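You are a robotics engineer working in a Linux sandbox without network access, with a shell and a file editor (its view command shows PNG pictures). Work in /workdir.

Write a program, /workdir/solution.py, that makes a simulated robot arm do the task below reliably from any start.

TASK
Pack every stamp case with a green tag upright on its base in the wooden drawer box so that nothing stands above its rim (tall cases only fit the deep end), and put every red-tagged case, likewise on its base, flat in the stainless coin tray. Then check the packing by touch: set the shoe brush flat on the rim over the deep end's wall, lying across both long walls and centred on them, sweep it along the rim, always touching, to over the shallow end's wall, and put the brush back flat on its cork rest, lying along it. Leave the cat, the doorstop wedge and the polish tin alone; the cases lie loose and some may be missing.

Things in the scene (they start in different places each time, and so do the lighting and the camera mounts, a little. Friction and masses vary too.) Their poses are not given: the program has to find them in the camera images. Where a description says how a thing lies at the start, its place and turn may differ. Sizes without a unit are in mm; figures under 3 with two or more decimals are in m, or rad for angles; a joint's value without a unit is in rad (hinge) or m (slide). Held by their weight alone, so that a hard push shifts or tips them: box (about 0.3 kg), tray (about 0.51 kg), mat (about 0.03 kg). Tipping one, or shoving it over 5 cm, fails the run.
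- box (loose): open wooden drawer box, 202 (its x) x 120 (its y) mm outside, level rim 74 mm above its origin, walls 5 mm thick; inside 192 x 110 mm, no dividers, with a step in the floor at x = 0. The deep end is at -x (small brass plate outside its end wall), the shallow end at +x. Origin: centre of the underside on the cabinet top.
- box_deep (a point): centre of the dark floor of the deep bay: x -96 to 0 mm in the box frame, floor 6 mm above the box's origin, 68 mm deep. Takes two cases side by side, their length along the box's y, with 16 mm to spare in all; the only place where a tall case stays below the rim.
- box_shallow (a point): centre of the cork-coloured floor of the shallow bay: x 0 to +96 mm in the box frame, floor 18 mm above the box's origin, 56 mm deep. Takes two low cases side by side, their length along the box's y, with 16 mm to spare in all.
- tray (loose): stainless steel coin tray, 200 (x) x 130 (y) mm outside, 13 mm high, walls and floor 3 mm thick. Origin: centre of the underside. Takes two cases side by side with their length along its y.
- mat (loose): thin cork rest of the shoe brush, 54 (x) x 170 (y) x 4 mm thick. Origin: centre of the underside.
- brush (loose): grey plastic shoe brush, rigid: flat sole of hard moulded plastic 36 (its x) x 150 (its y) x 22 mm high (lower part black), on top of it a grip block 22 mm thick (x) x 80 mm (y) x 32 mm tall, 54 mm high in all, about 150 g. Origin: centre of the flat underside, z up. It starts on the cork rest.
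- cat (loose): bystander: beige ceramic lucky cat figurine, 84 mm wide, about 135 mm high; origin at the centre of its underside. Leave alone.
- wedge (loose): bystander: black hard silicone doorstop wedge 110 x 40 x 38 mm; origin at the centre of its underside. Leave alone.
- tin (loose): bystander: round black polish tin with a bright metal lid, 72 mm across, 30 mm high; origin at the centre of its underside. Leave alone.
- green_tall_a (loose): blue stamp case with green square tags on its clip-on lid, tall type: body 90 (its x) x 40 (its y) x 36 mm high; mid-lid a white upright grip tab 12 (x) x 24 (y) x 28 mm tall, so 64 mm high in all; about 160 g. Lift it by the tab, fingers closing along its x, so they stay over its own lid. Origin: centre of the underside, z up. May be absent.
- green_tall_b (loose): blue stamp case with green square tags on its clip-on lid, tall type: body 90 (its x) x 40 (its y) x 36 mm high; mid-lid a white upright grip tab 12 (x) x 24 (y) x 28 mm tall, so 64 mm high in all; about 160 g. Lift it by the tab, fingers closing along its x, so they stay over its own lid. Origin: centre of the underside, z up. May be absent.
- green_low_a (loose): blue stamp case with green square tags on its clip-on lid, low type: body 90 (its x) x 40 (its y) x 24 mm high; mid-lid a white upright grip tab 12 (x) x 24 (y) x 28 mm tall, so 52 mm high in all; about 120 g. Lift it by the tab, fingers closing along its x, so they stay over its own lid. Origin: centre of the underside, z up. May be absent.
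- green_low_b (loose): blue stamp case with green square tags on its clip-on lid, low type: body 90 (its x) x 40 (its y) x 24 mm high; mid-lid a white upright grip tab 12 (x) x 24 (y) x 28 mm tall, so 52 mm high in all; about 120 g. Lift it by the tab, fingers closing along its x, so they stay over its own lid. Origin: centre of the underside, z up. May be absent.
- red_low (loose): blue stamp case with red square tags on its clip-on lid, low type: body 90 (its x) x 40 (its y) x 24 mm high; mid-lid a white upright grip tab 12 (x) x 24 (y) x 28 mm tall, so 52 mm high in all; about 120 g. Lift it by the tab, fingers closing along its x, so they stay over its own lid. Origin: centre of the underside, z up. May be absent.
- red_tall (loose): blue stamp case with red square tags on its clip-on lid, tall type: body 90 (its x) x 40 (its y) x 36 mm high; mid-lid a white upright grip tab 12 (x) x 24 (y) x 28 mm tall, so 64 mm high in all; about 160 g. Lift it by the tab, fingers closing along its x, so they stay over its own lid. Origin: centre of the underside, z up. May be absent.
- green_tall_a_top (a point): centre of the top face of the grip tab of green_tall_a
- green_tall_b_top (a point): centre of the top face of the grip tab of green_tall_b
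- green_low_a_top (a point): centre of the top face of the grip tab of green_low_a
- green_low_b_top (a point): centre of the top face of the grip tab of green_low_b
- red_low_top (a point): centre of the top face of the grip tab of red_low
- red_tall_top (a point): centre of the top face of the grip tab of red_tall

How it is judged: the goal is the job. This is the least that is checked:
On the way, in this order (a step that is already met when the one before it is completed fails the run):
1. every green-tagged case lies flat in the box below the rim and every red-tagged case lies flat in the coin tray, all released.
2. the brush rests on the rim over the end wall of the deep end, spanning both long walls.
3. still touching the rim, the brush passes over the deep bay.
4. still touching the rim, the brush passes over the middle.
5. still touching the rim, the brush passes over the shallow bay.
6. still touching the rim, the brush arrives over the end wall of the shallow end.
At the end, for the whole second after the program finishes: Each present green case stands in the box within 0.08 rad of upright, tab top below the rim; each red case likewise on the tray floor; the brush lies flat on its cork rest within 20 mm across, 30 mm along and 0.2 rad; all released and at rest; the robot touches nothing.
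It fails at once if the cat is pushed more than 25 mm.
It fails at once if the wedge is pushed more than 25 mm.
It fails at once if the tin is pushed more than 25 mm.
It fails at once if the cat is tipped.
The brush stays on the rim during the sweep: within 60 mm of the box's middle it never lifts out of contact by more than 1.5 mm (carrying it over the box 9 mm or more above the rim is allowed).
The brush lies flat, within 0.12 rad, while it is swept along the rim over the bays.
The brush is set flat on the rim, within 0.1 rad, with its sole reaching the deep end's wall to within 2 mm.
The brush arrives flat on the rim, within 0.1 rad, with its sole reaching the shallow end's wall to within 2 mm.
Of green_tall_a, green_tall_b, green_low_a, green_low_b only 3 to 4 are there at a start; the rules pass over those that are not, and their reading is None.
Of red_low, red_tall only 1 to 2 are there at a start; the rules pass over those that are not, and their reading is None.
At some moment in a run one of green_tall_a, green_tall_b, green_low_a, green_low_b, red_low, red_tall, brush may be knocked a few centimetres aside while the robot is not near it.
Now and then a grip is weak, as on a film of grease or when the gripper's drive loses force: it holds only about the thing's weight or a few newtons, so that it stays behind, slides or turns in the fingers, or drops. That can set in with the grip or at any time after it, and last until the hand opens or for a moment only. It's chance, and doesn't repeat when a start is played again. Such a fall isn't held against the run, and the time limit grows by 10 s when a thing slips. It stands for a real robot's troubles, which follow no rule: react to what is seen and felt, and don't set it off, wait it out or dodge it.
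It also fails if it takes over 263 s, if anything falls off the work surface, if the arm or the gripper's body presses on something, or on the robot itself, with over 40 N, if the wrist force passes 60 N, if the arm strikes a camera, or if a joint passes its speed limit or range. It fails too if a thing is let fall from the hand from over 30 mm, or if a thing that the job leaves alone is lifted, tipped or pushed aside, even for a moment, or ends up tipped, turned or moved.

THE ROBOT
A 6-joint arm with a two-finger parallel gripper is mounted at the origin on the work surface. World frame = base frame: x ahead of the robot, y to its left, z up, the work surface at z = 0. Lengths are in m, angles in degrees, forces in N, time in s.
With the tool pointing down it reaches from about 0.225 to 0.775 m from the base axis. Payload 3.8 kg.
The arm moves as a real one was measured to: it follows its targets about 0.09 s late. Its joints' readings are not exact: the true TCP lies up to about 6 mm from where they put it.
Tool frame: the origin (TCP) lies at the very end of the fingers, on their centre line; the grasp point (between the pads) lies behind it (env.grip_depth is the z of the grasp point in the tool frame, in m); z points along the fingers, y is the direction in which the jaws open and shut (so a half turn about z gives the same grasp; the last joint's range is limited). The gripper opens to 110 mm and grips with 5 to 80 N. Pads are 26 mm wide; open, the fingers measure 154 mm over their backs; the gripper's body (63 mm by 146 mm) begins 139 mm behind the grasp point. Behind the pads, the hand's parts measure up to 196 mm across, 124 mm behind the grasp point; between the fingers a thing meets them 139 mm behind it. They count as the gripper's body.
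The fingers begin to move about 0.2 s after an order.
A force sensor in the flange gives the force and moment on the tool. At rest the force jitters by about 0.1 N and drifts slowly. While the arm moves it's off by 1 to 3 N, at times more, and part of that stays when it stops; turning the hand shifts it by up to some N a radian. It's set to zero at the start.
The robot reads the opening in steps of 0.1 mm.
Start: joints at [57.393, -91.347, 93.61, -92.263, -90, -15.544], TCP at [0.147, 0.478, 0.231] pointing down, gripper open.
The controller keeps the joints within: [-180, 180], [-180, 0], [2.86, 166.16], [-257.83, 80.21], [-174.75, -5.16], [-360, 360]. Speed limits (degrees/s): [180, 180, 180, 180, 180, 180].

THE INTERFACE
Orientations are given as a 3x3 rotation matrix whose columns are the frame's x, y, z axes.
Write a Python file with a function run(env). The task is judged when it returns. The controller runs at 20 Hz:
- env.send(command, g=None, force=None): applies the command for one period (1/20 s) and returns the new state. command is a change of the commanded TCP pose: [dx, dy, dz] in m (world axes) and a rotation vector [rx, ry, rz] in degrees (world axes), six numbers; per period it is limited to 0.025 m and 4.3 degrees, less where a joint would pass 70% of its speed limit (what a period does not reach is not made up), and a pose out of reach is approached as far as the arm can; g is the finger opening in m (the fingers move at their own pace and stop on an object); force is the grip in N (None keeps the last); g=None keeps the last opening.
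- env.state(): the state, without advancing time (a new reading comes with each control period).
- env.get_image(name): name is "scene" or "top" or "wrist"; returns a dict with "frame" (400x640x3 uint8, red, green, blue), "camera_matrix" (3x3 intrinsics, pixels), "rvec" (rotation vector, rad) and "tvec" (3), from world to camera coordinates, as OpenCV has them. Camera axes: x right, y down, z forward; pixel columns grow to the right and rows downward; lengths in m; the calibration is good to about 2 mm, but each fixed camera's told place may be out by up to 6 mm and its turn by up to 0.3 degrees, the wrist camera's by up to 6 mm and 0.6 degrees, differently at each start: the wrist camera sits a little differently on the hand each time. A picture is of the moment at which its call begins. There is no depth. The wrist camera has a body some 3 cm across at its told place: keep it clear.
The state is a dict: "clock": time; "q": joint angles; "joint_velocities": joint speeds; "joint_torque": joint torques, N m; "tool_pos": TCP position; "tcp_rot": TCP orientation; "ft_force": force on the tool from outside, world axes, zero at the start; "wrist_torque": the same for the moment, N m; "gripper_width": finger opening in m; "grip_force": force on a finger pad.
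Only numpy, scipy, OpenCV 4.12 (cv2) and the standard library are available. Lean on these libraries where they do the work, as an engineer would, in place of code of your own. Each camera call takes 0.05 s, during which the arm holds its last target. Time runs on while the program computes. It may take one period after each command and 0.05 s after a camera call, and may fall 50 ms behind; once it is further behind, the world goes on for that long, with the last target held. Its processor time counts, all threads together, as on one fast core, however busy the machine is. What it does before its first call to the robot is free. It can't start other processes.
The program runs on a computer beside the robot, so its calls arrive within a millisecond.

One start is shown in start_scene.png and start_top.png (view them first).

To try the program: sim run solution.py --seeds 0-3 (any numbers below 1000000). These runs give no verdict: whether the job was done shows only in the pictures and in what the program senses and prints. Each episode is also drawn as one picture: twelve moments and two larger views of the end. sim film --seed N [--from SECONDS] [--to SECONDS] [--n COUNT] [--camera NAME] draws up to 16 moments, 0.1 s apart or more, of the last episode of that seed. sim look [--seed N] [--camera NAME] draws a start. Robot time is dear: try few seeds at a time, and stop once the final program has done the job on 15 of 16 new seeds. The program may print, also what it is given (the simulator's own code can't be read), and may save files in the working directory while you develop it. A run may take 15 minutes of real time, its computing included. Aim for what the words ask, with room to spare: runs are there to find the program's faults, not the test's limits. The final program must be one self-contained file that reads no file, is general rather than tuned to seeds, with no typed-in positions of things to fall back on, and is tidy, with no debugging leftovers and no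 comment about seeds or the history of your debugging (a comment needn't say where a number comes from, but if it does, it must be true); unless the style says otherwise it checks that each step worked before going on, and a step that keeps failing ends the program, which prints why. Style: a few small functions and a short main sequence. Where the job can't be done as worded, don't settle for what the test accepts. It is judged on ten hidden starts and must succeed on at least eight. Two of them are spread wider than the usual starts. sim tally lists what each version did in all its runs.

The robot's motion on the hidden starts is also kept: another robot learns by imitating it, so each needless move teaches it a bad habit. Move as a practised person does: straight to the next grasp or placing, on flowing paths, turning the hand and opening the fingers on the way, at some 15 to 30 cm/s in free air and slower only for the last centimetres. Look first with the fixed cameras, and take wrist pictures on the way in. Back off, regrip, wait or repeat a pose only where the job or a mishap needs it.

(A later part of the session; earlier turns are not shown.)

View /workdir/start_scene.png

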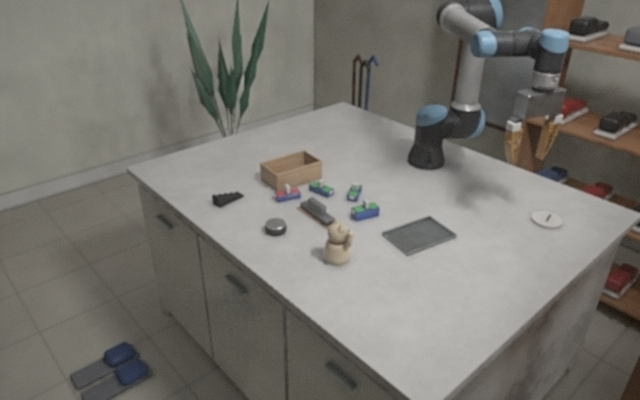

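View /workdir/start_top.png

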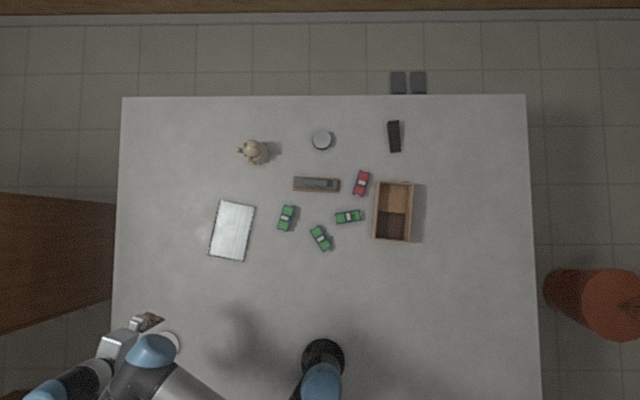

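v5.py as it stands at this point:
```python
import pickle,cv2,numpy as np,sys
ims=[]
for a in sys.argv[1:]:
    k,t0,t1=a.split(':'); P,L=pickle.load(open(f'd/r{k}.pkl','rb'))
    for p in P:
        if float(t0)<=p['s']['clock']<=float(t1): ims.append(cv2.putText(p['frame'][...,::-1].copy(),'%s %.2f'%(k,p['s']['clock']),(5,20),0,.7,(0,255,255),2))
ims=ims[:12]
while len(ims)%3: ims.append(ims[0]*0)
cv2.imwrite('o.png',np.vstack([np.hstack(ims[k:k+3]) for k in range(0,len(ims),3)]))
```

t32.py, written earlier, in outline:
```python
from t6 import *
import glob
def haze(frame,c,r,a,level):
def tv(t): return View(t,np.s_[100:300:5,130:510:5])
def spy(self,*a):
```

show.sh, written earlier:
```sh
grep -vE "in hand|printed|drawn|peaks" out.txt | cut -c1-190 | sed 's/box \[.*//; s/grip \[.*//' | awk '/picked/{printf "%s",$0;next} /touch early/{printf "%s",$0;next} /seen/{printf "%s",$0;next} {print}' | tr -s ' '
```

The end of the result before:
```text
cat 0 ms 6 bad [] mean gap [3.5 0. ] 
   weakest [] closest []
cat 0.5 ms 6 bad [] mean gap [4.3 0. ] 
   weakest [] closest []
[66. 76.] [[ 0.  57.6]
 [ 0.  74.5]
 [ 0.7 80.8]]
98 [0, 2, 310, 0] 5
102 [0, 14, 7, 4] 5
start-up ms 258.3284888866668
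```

```bash
cd /workdir; awk 'length>125' solution.py; md5sum solution.py; sim run solution.py --seeds 400-407 | grep -v printed | sed 's/(forces.*limit)//'
```

```text
e14916f2bcc5ee0611046545a130d7b5  solution.py
seed 400: ran (66.08 s, 0.33 s of it while the program computed)
  peaks : {'wrist_N': 7.6, 'joint_speed': 0.55}
    The green case has moved by 21 mm.
    The green case has moved by 10 mm.
    The green case has moved by 10 mm.
    Done: 6 cases packed, the rim swept and the brush put back.
seed 401: ran (49.9 s, 0.2 s of it while the program computed)
  peaks : {'wrist_N': 10.57, 'joint_speed': 0.63}
    Done: 4 cases packed, the rim swept and the brush put back.
seed 402: ran (54.78 s, 0.23 s of it while the program computed)
  peaks : {'wrist_N': 20.55, 'joint_speed': 0.52}
    Done: 5 cases packed, the rim swept and the brush put back.
seed 403: ran (59.4 s, 0.5 s of it while the program computed)
  peaks : {'wrist_N': 15.38, 'joint_speed': 0.59}
    Done: 6 cases packed, the rim swept and the brush put back.
seed 404: ran (63.5 s, 0.25 s of it while the program computed)
  peaks : {'wrist_N': 8.47, 'joint_speed': 0.47}
    Done: 6 cases packed, the rim swept and the brush put back.
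seed 405: ran (53.32 s, 0.22 s of it while the program computed)
  peaks : {'wrist_N': 13.99, 'joint_speed': 0.53}
    Done: 5 cases packed, the rim swept and the brush put back.
seed 406: ran (51.58 s, 0.33 s of it while the program computed)
  peaks : {'wrist_N': 11.16, 'joint_speed': 0.56}
    At 37.1 s, brush: it slipped out of the fingers.
    Done: 4 cases packed, the rim swept and the brush put back.
seed 407: ran (52.37 s, 0.27 s of it while the program computed)
  peaks : {'wrist_N': 12.47, 'joint_speed': 0.53}
    The red case has moved by 22 mm.
    Done: 5 cases packed, the rim swept and the brush put back.
seed 400 drawn, picture: /workdir/pics/film_241_400.png
seed 401 drawn, picture: /workdir/pics/film_241_401.png
seed 402 drawn, picture: /workdir/pics/film_241_402.png
seed 403 drawn, picture: /workdir/pics/film_241_403.png
seed 404 drawn, picture: /workdir/pics/film_241_404.png
seed 405 drawn, picture: /workdir/pics/film_241_405.png
seed 406 drawn, picture: /workdir/pics/film_241_406.png
seed 407 drawn, picture: /workdir/pics/film_241_407.png
8 run
```

```bash
cd /workdir; sim run solution.py --seeds 408-415 | grep -v printed | sed 's/(forces.*limit)//'; python3 - <<'E'
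import cv2,glob,numpy as np
for name,r in (('o.png',range(400,408)),('o2.png',range(408,416))):
    ims=[]
    for s in r:
        f=sorted(glob.glob(f'pics/film_*_{s}.png'),key=lambda f:int(f.split('_')[1]))[-1]; im=cv2.imread(f)[675:]
        a=cv2.resize(im[:,150:450],None,fx=.8,fy=.8,interpolation=cv2.INTER_AREA); b=cv2.resize(im[110:350,690:1110],(630,360),interpolation=cv2.INTER_CUBIC)
        ims.append(cv2.putText(np.hstack([a,b]),str(s),(5,25),0,.9,(0,255,255),2))
    cv2.imwrite(name,np.vstack([np.hstack(ims[k:k+2]) for k in range(0,8,2)]))
E
```

View /workdir/o.png

View /workdir/o2.png

```text
seed 408: ran (47.15 s, 0.2 s of it while the program computed)
  peaks : {'wrist_N': 9.32, 'joint_speed': 0.53}
    The green case has moved by 12 mm.
    Done: 4 cases packed, the rim swept and the brush put back.
seed 409: ran (51.9 s, 0.45 s of it while the program computed)
  peaks : {'wrist_N': 10.36, 'joint_speed': 0.57}
    Done: 5 cases packed, the rim swept and the brush put back.
seed 410: ran (51.93 s, 0.33 s of it while the program computed)
  peaks : {'wrist_N': 7.96, 'joint_speed': 0.44}
    At 3.8 s, green case: it slipped out of the fingers.
    At 29.8 s, red case: it slipped out of the fingers.
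    Done: 4 cases packed, the rim swept and the brush put back.
seed 411: ran (55.03 s, 0.23 s of it while the program computed)
  peaks : {'wrist_N': 8.27, 'joint_speed': 0.5}
    The green case has moved by 38 mm.
    Done: 5 cases packed, the rim swept and the brush put back.
seed 412: ran (89.6 s, 0.85 s of it while the program computed)
  peaks : {'wrist_N': 9.44, 'joint_speed': 0.53}
    The green case has moved by 21 mm.
    The green case has moved by 21 mm.
    The green case has moved by 23 mm.
    At 54.8 s, green case: there is no free place for it.
    Done: 4 cases packed, the rim swept and the brush put back.
seed 413: ran (66.34 s, 0.29 s of it while the program computed)
  peaks : {'wrist_N': 9.53, 'joint_speed': 0.54}
    At 26.5 s, green case: it slipped out of the fingers.
    At 29.2 s, green case: it slipped out of the fingers.
    The red case has moved by 46 mm.
    The red case has moved by 41 mm.
    Done: 6 cases packed, the rim swept and the brush put back.
seed 414: ran (48.24 s, 0.19 s of it while the program computed)
  peaks : {'wrist_N': 10.73, 'joint_speed': 0.53}
    The green case has moved by 10 mm.
    Done: 4 cases packed, the rim swept and the brush put back.
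seed 415: ran (53.96 s, 0.61 s of it while the program computed)
  peaks : {'wrist_N': 8.9, 'joint_speed': 0.51}
    Done: 5 cases packed, the rim swept and the brush put back.
seed 408 drawn, picture: /workdir/pics/film_249_408.png
seed 409 drawn, picture: /workdir/pics/film_249_409.png
seed 410 drawn, picture: /workdir/pics/film_249_410.png
seed 411 drawn, picture: /workdir/pics/film_249_411.png
seed 412 drawn, picture: /workdir/pics/film_249_412.png
seed 413 drawn, picture: /workdir/pics/film_249_413.png
seed 414 drawn, picture: /workdir/pics/film_249_414.png
seed 415 drawn, picture: /workdir/pics/film_249_415.png
8 run
```

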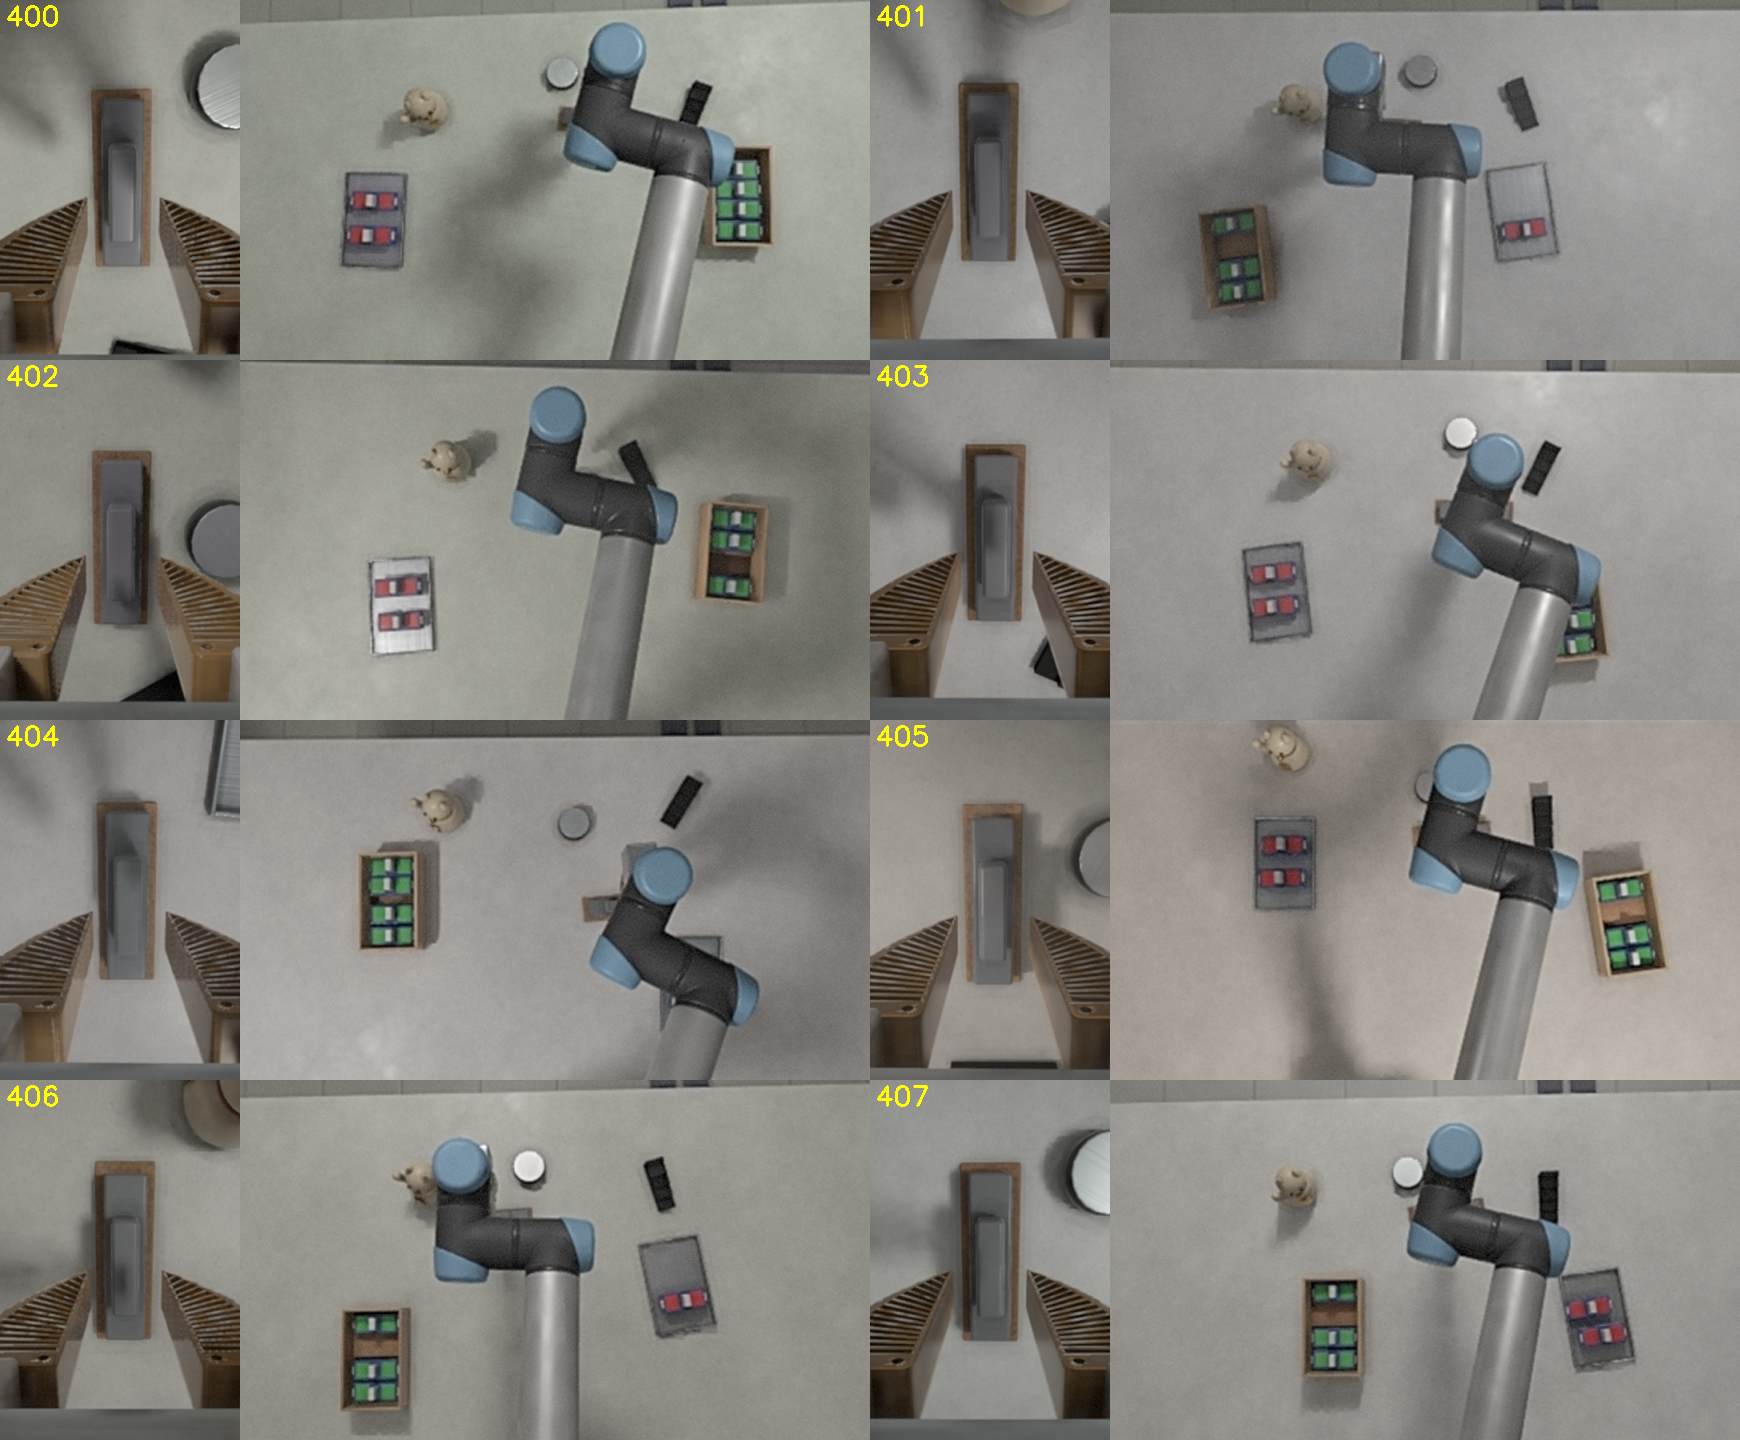

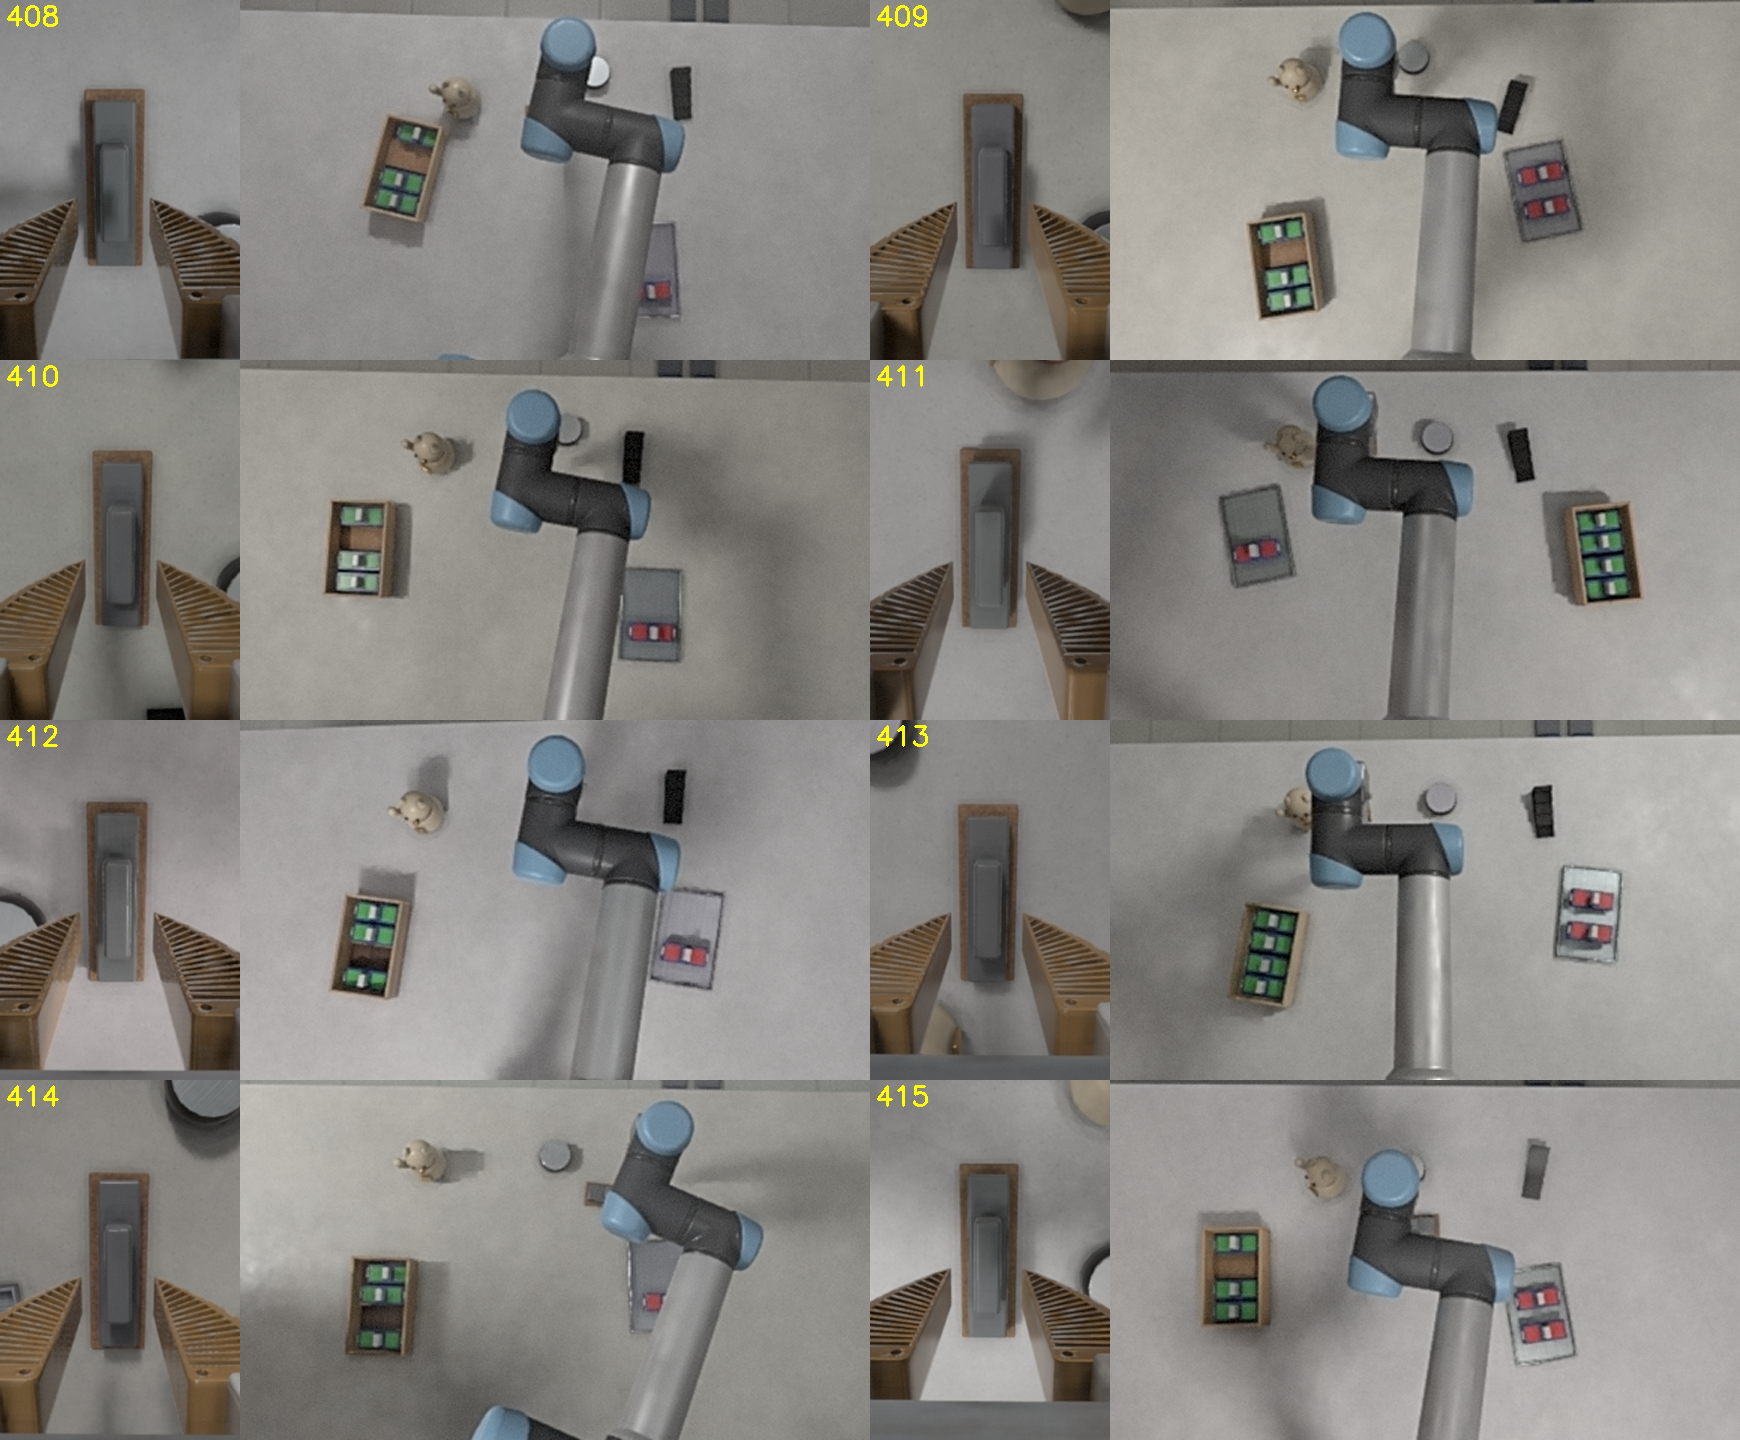

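```bash
cd /workdir; sim film --seed 412 --from 12 --to 72 --n 16 --camera top; sim tally | tail -40; md5sum solution.py; wc -l solution.py
```

```text
picture: /workdir/pics/part_1_412.png
versions 1-8: 35 runs
version 9, solution.py: 8 runs, on seeds 100-107; peak wrist force 61 N, highest fall 1 mm, largest shift of a thing to be left alone 0 mm
version 10, dev.py: 3 runs, on seeds 101,104-105; peak wrist force 61 N, highest fall 2 mm, largest shift of a thing to be left alone 0 mm
version 11, dev.py: 4 runs, on seeds 7,101,104-105; peak wrist force 10 N, highest fall 1 mm, largest shift of a thing to be left alone 0 mm
version 12, dev.py: 4 runs, on seeds 6,101,104,108; peak wrist force 28 N, highest fall 1 mm, largest shift of a thing to be left alone 0 mm
version 13, dev.py: 2 runs, on seeds 6,105; peak wrist force 10 N, highest fall 1 mm, largest shift of a thing to be left alone 0 mm
version 14, solution.py: 8 runs, on seeds 200-207; peak wrist force 14 N, highest fall 0 mm, largest shift of a thing to be left alone 0 mm
version 15, dev.py: 3 runs, on seeds 202,204-205; peak wrist force 10 N, highest fall 0 mm, largest shift of a thing to be left alone 0 mm
version 16, dev.py: 6 runs, on seeds 202,204-206,301,305; peak wrist force 36 N, highest fall 0 mm, largest shift of a thing to be left alone 0 mm
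version 17, solution.py: 8 runs, on seeds 300-307; peak wrist force 36 N, highest fall 0 mm, largest shift of a thing to be left alone 0 mm
version 18, probe2.py: 150 runs, on seeds 1000-1149; peak wrist force 0 N, highest fall 0 mm, largest shift of a thing to be left alone 0 mm
version 19, dev.py: 2 runs, on seeds 301,305; peak wrist force 10 N, highest fall 0 mm, largest shift of a thing to be left alone 0 mm
version 20, solution.py as it stands: 16 runs, on seeds 400-415; peak wrist force 21 N, highest fall 0 mm, largest shift of a thing to be left alone 2 mm
e14916f2bcc5ee0611046545a130d7b5  solution.py
1037 solution.py
```

View /workdir/pics/part_1_412.png

```bash
cd /workdir; sim tally --help 2>&1 | head -20; sim --help 2>&1 | head -30
```

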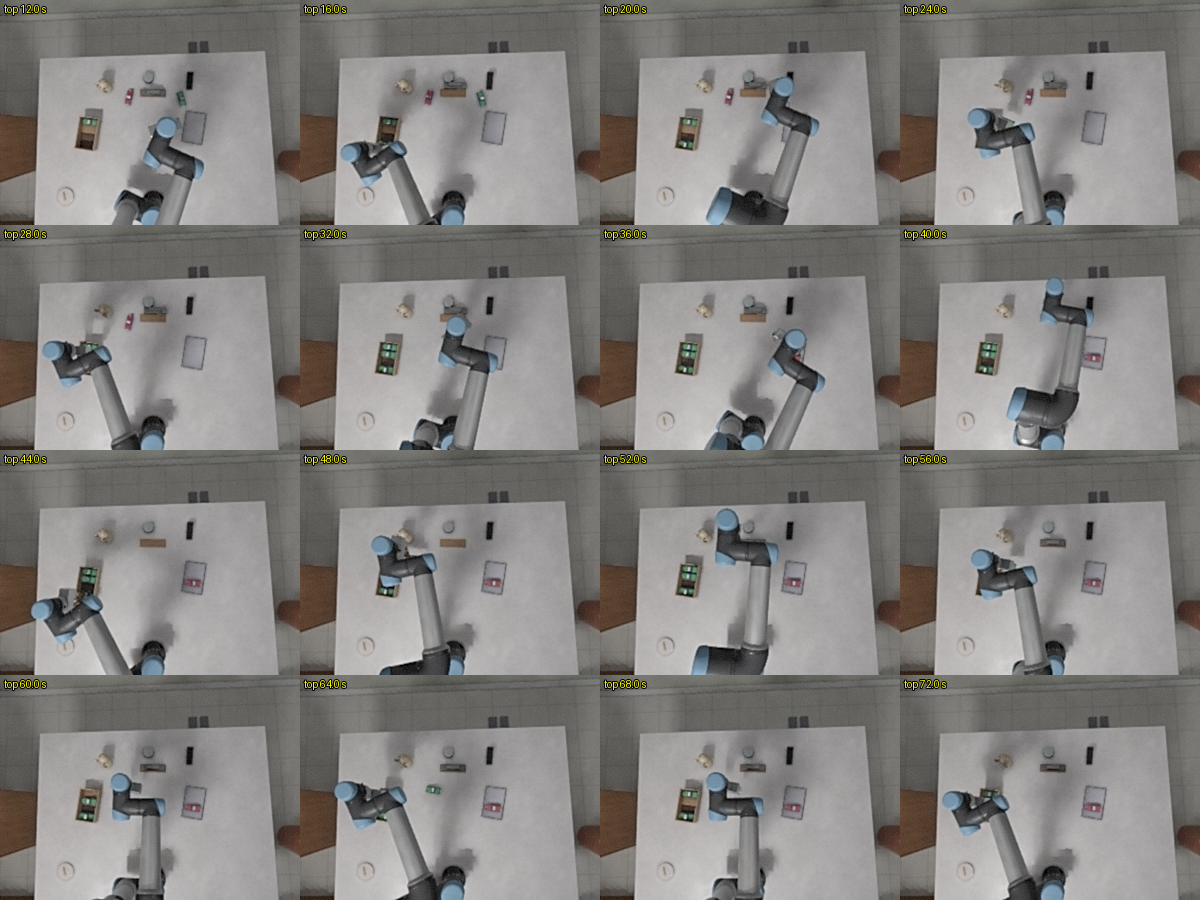

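```text
usage: sim tally [-h] [program]

positional arguments:
  program

options:
  -h, --help  show this help message and exit
usage: sim [-h] {run,look,film,tally} ...

positional arguments:
  {run,look,film,tally}

options:
  -h, --help            show this help message and exit
```

```bash
cd /workdir; md5sum solution.py; cp solution.py v20.py; cat solution.py hook.py > dev.py; sim run dev.py --seeds 412 > out.txt; sh show.sh; sim tally | tail -3
```

```text
e14916f2bcc5ee0611046545a130d7b5  solution.py
seed 412: ran (76.59 s, 0.84 s of it while the program computed)
 2.6 seen green [546.9, 119.6, 23.5, 1371.0, 0.0, 0.0] 3.9 picked lid 24.0 0.024 7.7 touch early 0.4 F 7.1 8.1 released [69.9, 0.2, 41.0, 1571.7, 5.7, -16.3] 
 10.3 seen green [463.2, -65.3, 34.8, -1292.9, 0.0, 0.0] 11.4 picked lid 35.5 0.036 16.6 touch early -0.1 F 8.4 17.0 released [-70.6, 0.2, 40.8, -1571.3, 8.1, -4.7] 
 20.2 seen green [646.9, -188.8, 24.3, 247.0, 0.0, 0.0] 21.4 picked lid 24.9 0.024 26.9 touch early 0.3 F 5.6 27.3 released [23.9, 0.1, 41.2, 1570.9, 3.3, -0.8] 
 29.2 seen red [663.1, 143.3, 24.7, -258.0, 0.0, 0.0] 30.4 picked lid 24.9 0.024 At 30.7 s, red case: it slipped out of the fingers.
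 32.0 seen red [660.1, 144.0, 23.9, -265.9, 0.0, 0.0] 33.1 picked lid 23.9 0.024 37.2 touch early -1.5 F 10.1 37.6 released [-36.4, -0.0, 27.3, -1569.0, -3.5, -4.5] 
 41.1 seen brush [739.4, -24.8, 26.0, -5.5, 0.0, 0.0] 42.2 picked lid 26.0 0.022 46.4 touch early 1.3 F 5.5 49.5 sweep F [6.0, 4.0, 5.0, 6.0, 4.0, 6.0, 6.0, 7.0, 8.0, 7.0, 8.0, 7.0] z [104.2, 104.4, 104.5, 104.7, 105.0] Fh 3.4 mat [692.5, -7.1, 0.2, -52.6]
 52.6 touch early 2.4 F 6.8 The green case has moved by 21 mm.
 The green case has moved by 21 mm.
 53.0 released [-0.9, -0.2, 28.7, 4.0, -9.0, -33.2] 
 56.0 seen green [524.0, 387.5, 40.9, 1414.7, 0.0, 0.0] 57.1 picked lid 40.9 0.024 59.9 touch early -1.2 F 6.7 60.3 released [69.8, 0.1, 41.0, 1571.7, 5.3, -15.7] 
 62.5 seen brush [691.4, -6.9, 26.0, -44.5, 0.0, 0.0] 63.7 picked lid 26.0 0.022 67.8 touch early -1.1 F 7.7 70.9 sweep F [7.0, 5.0, 5.0, 6.0, 4.0, 6.0, 7.0, 7.0, 7.0, 9.0, 7.0, 7.0] z [101.9, 102.0, 102.1, 102.4, 102.7] Fh 2.3 mat [691.5, -7.3, -0.3, -47.2]
 74.3 touch early -0.2 F 7.1 74.7 released [-0.1, 0.1, 27.2, 0.1, -5.8, -10.2] 
 Done: 4 cases packed, the rim swept and the brush put back.
 log 34156
1 run
version 19, dev.py: 2 runs, on seeds 301,305; peak wrist force 10 N, highest fall 0 mm, largest shift of a thing to be left alone 0 mm
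version 20, solution.py as it stands: 16 runs, on seeds 400-415; peak wrist force 21 N, highest fall 0 mm, largest shift of a thing to be left alone 2 mm
version 21, dev.py: 1 runs, on seeds 412; peak wrist force 10 N, highest fall 0 mm, largest shift of a thing to be left alone 2 mm
```

```bash
cd /workdir; python3 v5.py 34156:11:11.3 34156:16.5:16.8 34156:40:42.2 34156:45.5:57; cat > t44.py <<'E'
from t32 import *
P=pickle.load(open('d/r34156.pkl','rb'))[0]; T=[p for p in P if p['name']=='top']; b=find_box(tv(T[0]))[0]; ims=[]
for p in T:
    v=tv(p); F=find_cases(v,'green',*AREA,LID)
    print(round(p['s']['clock'],1),[(relative(b,q)[[0,1,3]]*1e3,round(float([s for s,r in SC if distance(r,q)<1e-6][0]),2)) for q in F if distance(q,b)<.15])
    ims.append(cv2.putText(cv2.resize(cv2.getRectSubPix(v.frame[...,::-1].copy(),(70,70),tuple(map(float,v.project(np.array([.76,-.01,.02]))))),(280,280),interpolation=cv2.INTER_CUBIC),'%.1f'%p['s']['clock'],(3,20),0,.6,(0,255,255),2))
ims=(ims+[ims[0]*0]*18)[:18]; cv2.imwrite('o2.png',np.vstack([np.hstack(ims[k:k+6]) for k in (0,6,12)]))
E
python3 t44.py
```

View /workdir/o.png

View /workdir/o2.png

```text
0.1 []
3.5 []
7.8 []
11.1 [(array([  70.6,    5.1, 1595.9]), 0.74)]
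16.6 [(array([  70.6,    5.1, 1595.9]), 0.61), (array([ -63.6,    8.2, 1595.9]), 0.41)]
21.1 [(array([  70.6,    5.1, 1595.9]), 0.75), (array([ -66.9,    3.7, 1595.9]), 0.74)]
26.9 [(array([  70.6,    5.1, 1595.9]), 0.78)]
30.1 [(array([  70.6,    5.1, 1595.9]), 0.84), (array([  25.8,    6.1, 1595.9]), 0.83), (array([ -66.9,    3.7, 1595.9]), 0.73)]
32.8 [(array([  70.6,    5.1, 1595.9]), 0.84), (array([  25.8,    6.1, 1595.9]), 0.82), (array([ -66.9,    3.7, 1595.9]), 0.73)]
37.3 [(array([  70.6,    5.1, 1595.9]), 0.85), (array([  25.8,    6.1, 1595.9]), 0.83), (array([ -66.9,    3.7, 1595.9]), 0.74)]
41.9 [(array([  70.6,    5.1, 1595.9]), 0.85), (array([  25.8,    6.1, 1595.9]), 0.82), (array([ -66.9,    3.7, 1595.9]), 0.73)]
52.7 [(array([  42.3,    4.7, 1595.9]), 0.91), (array([  87. ,    3.6, 1595.9]), 0.76), (array([ -51.1,    6.2, 1595.9]), 0.74)]
56.8 []
60.0 []
63.3 [(array([  42.3,    4.7, 1595.9]), 0.91), (array([  87. ,    3.6, 1595.9]), 0.77), (array([ -51.1,    6.2, 1595.9]), 0.74)]
74.4 [(array([  42.3,    4.7, 1595.9]), 0.91), (array([  87. ,    3.6, 1595.9]), 0.78), (array([ -51.1,    6.2, 1595.9]), 0.74)]
```

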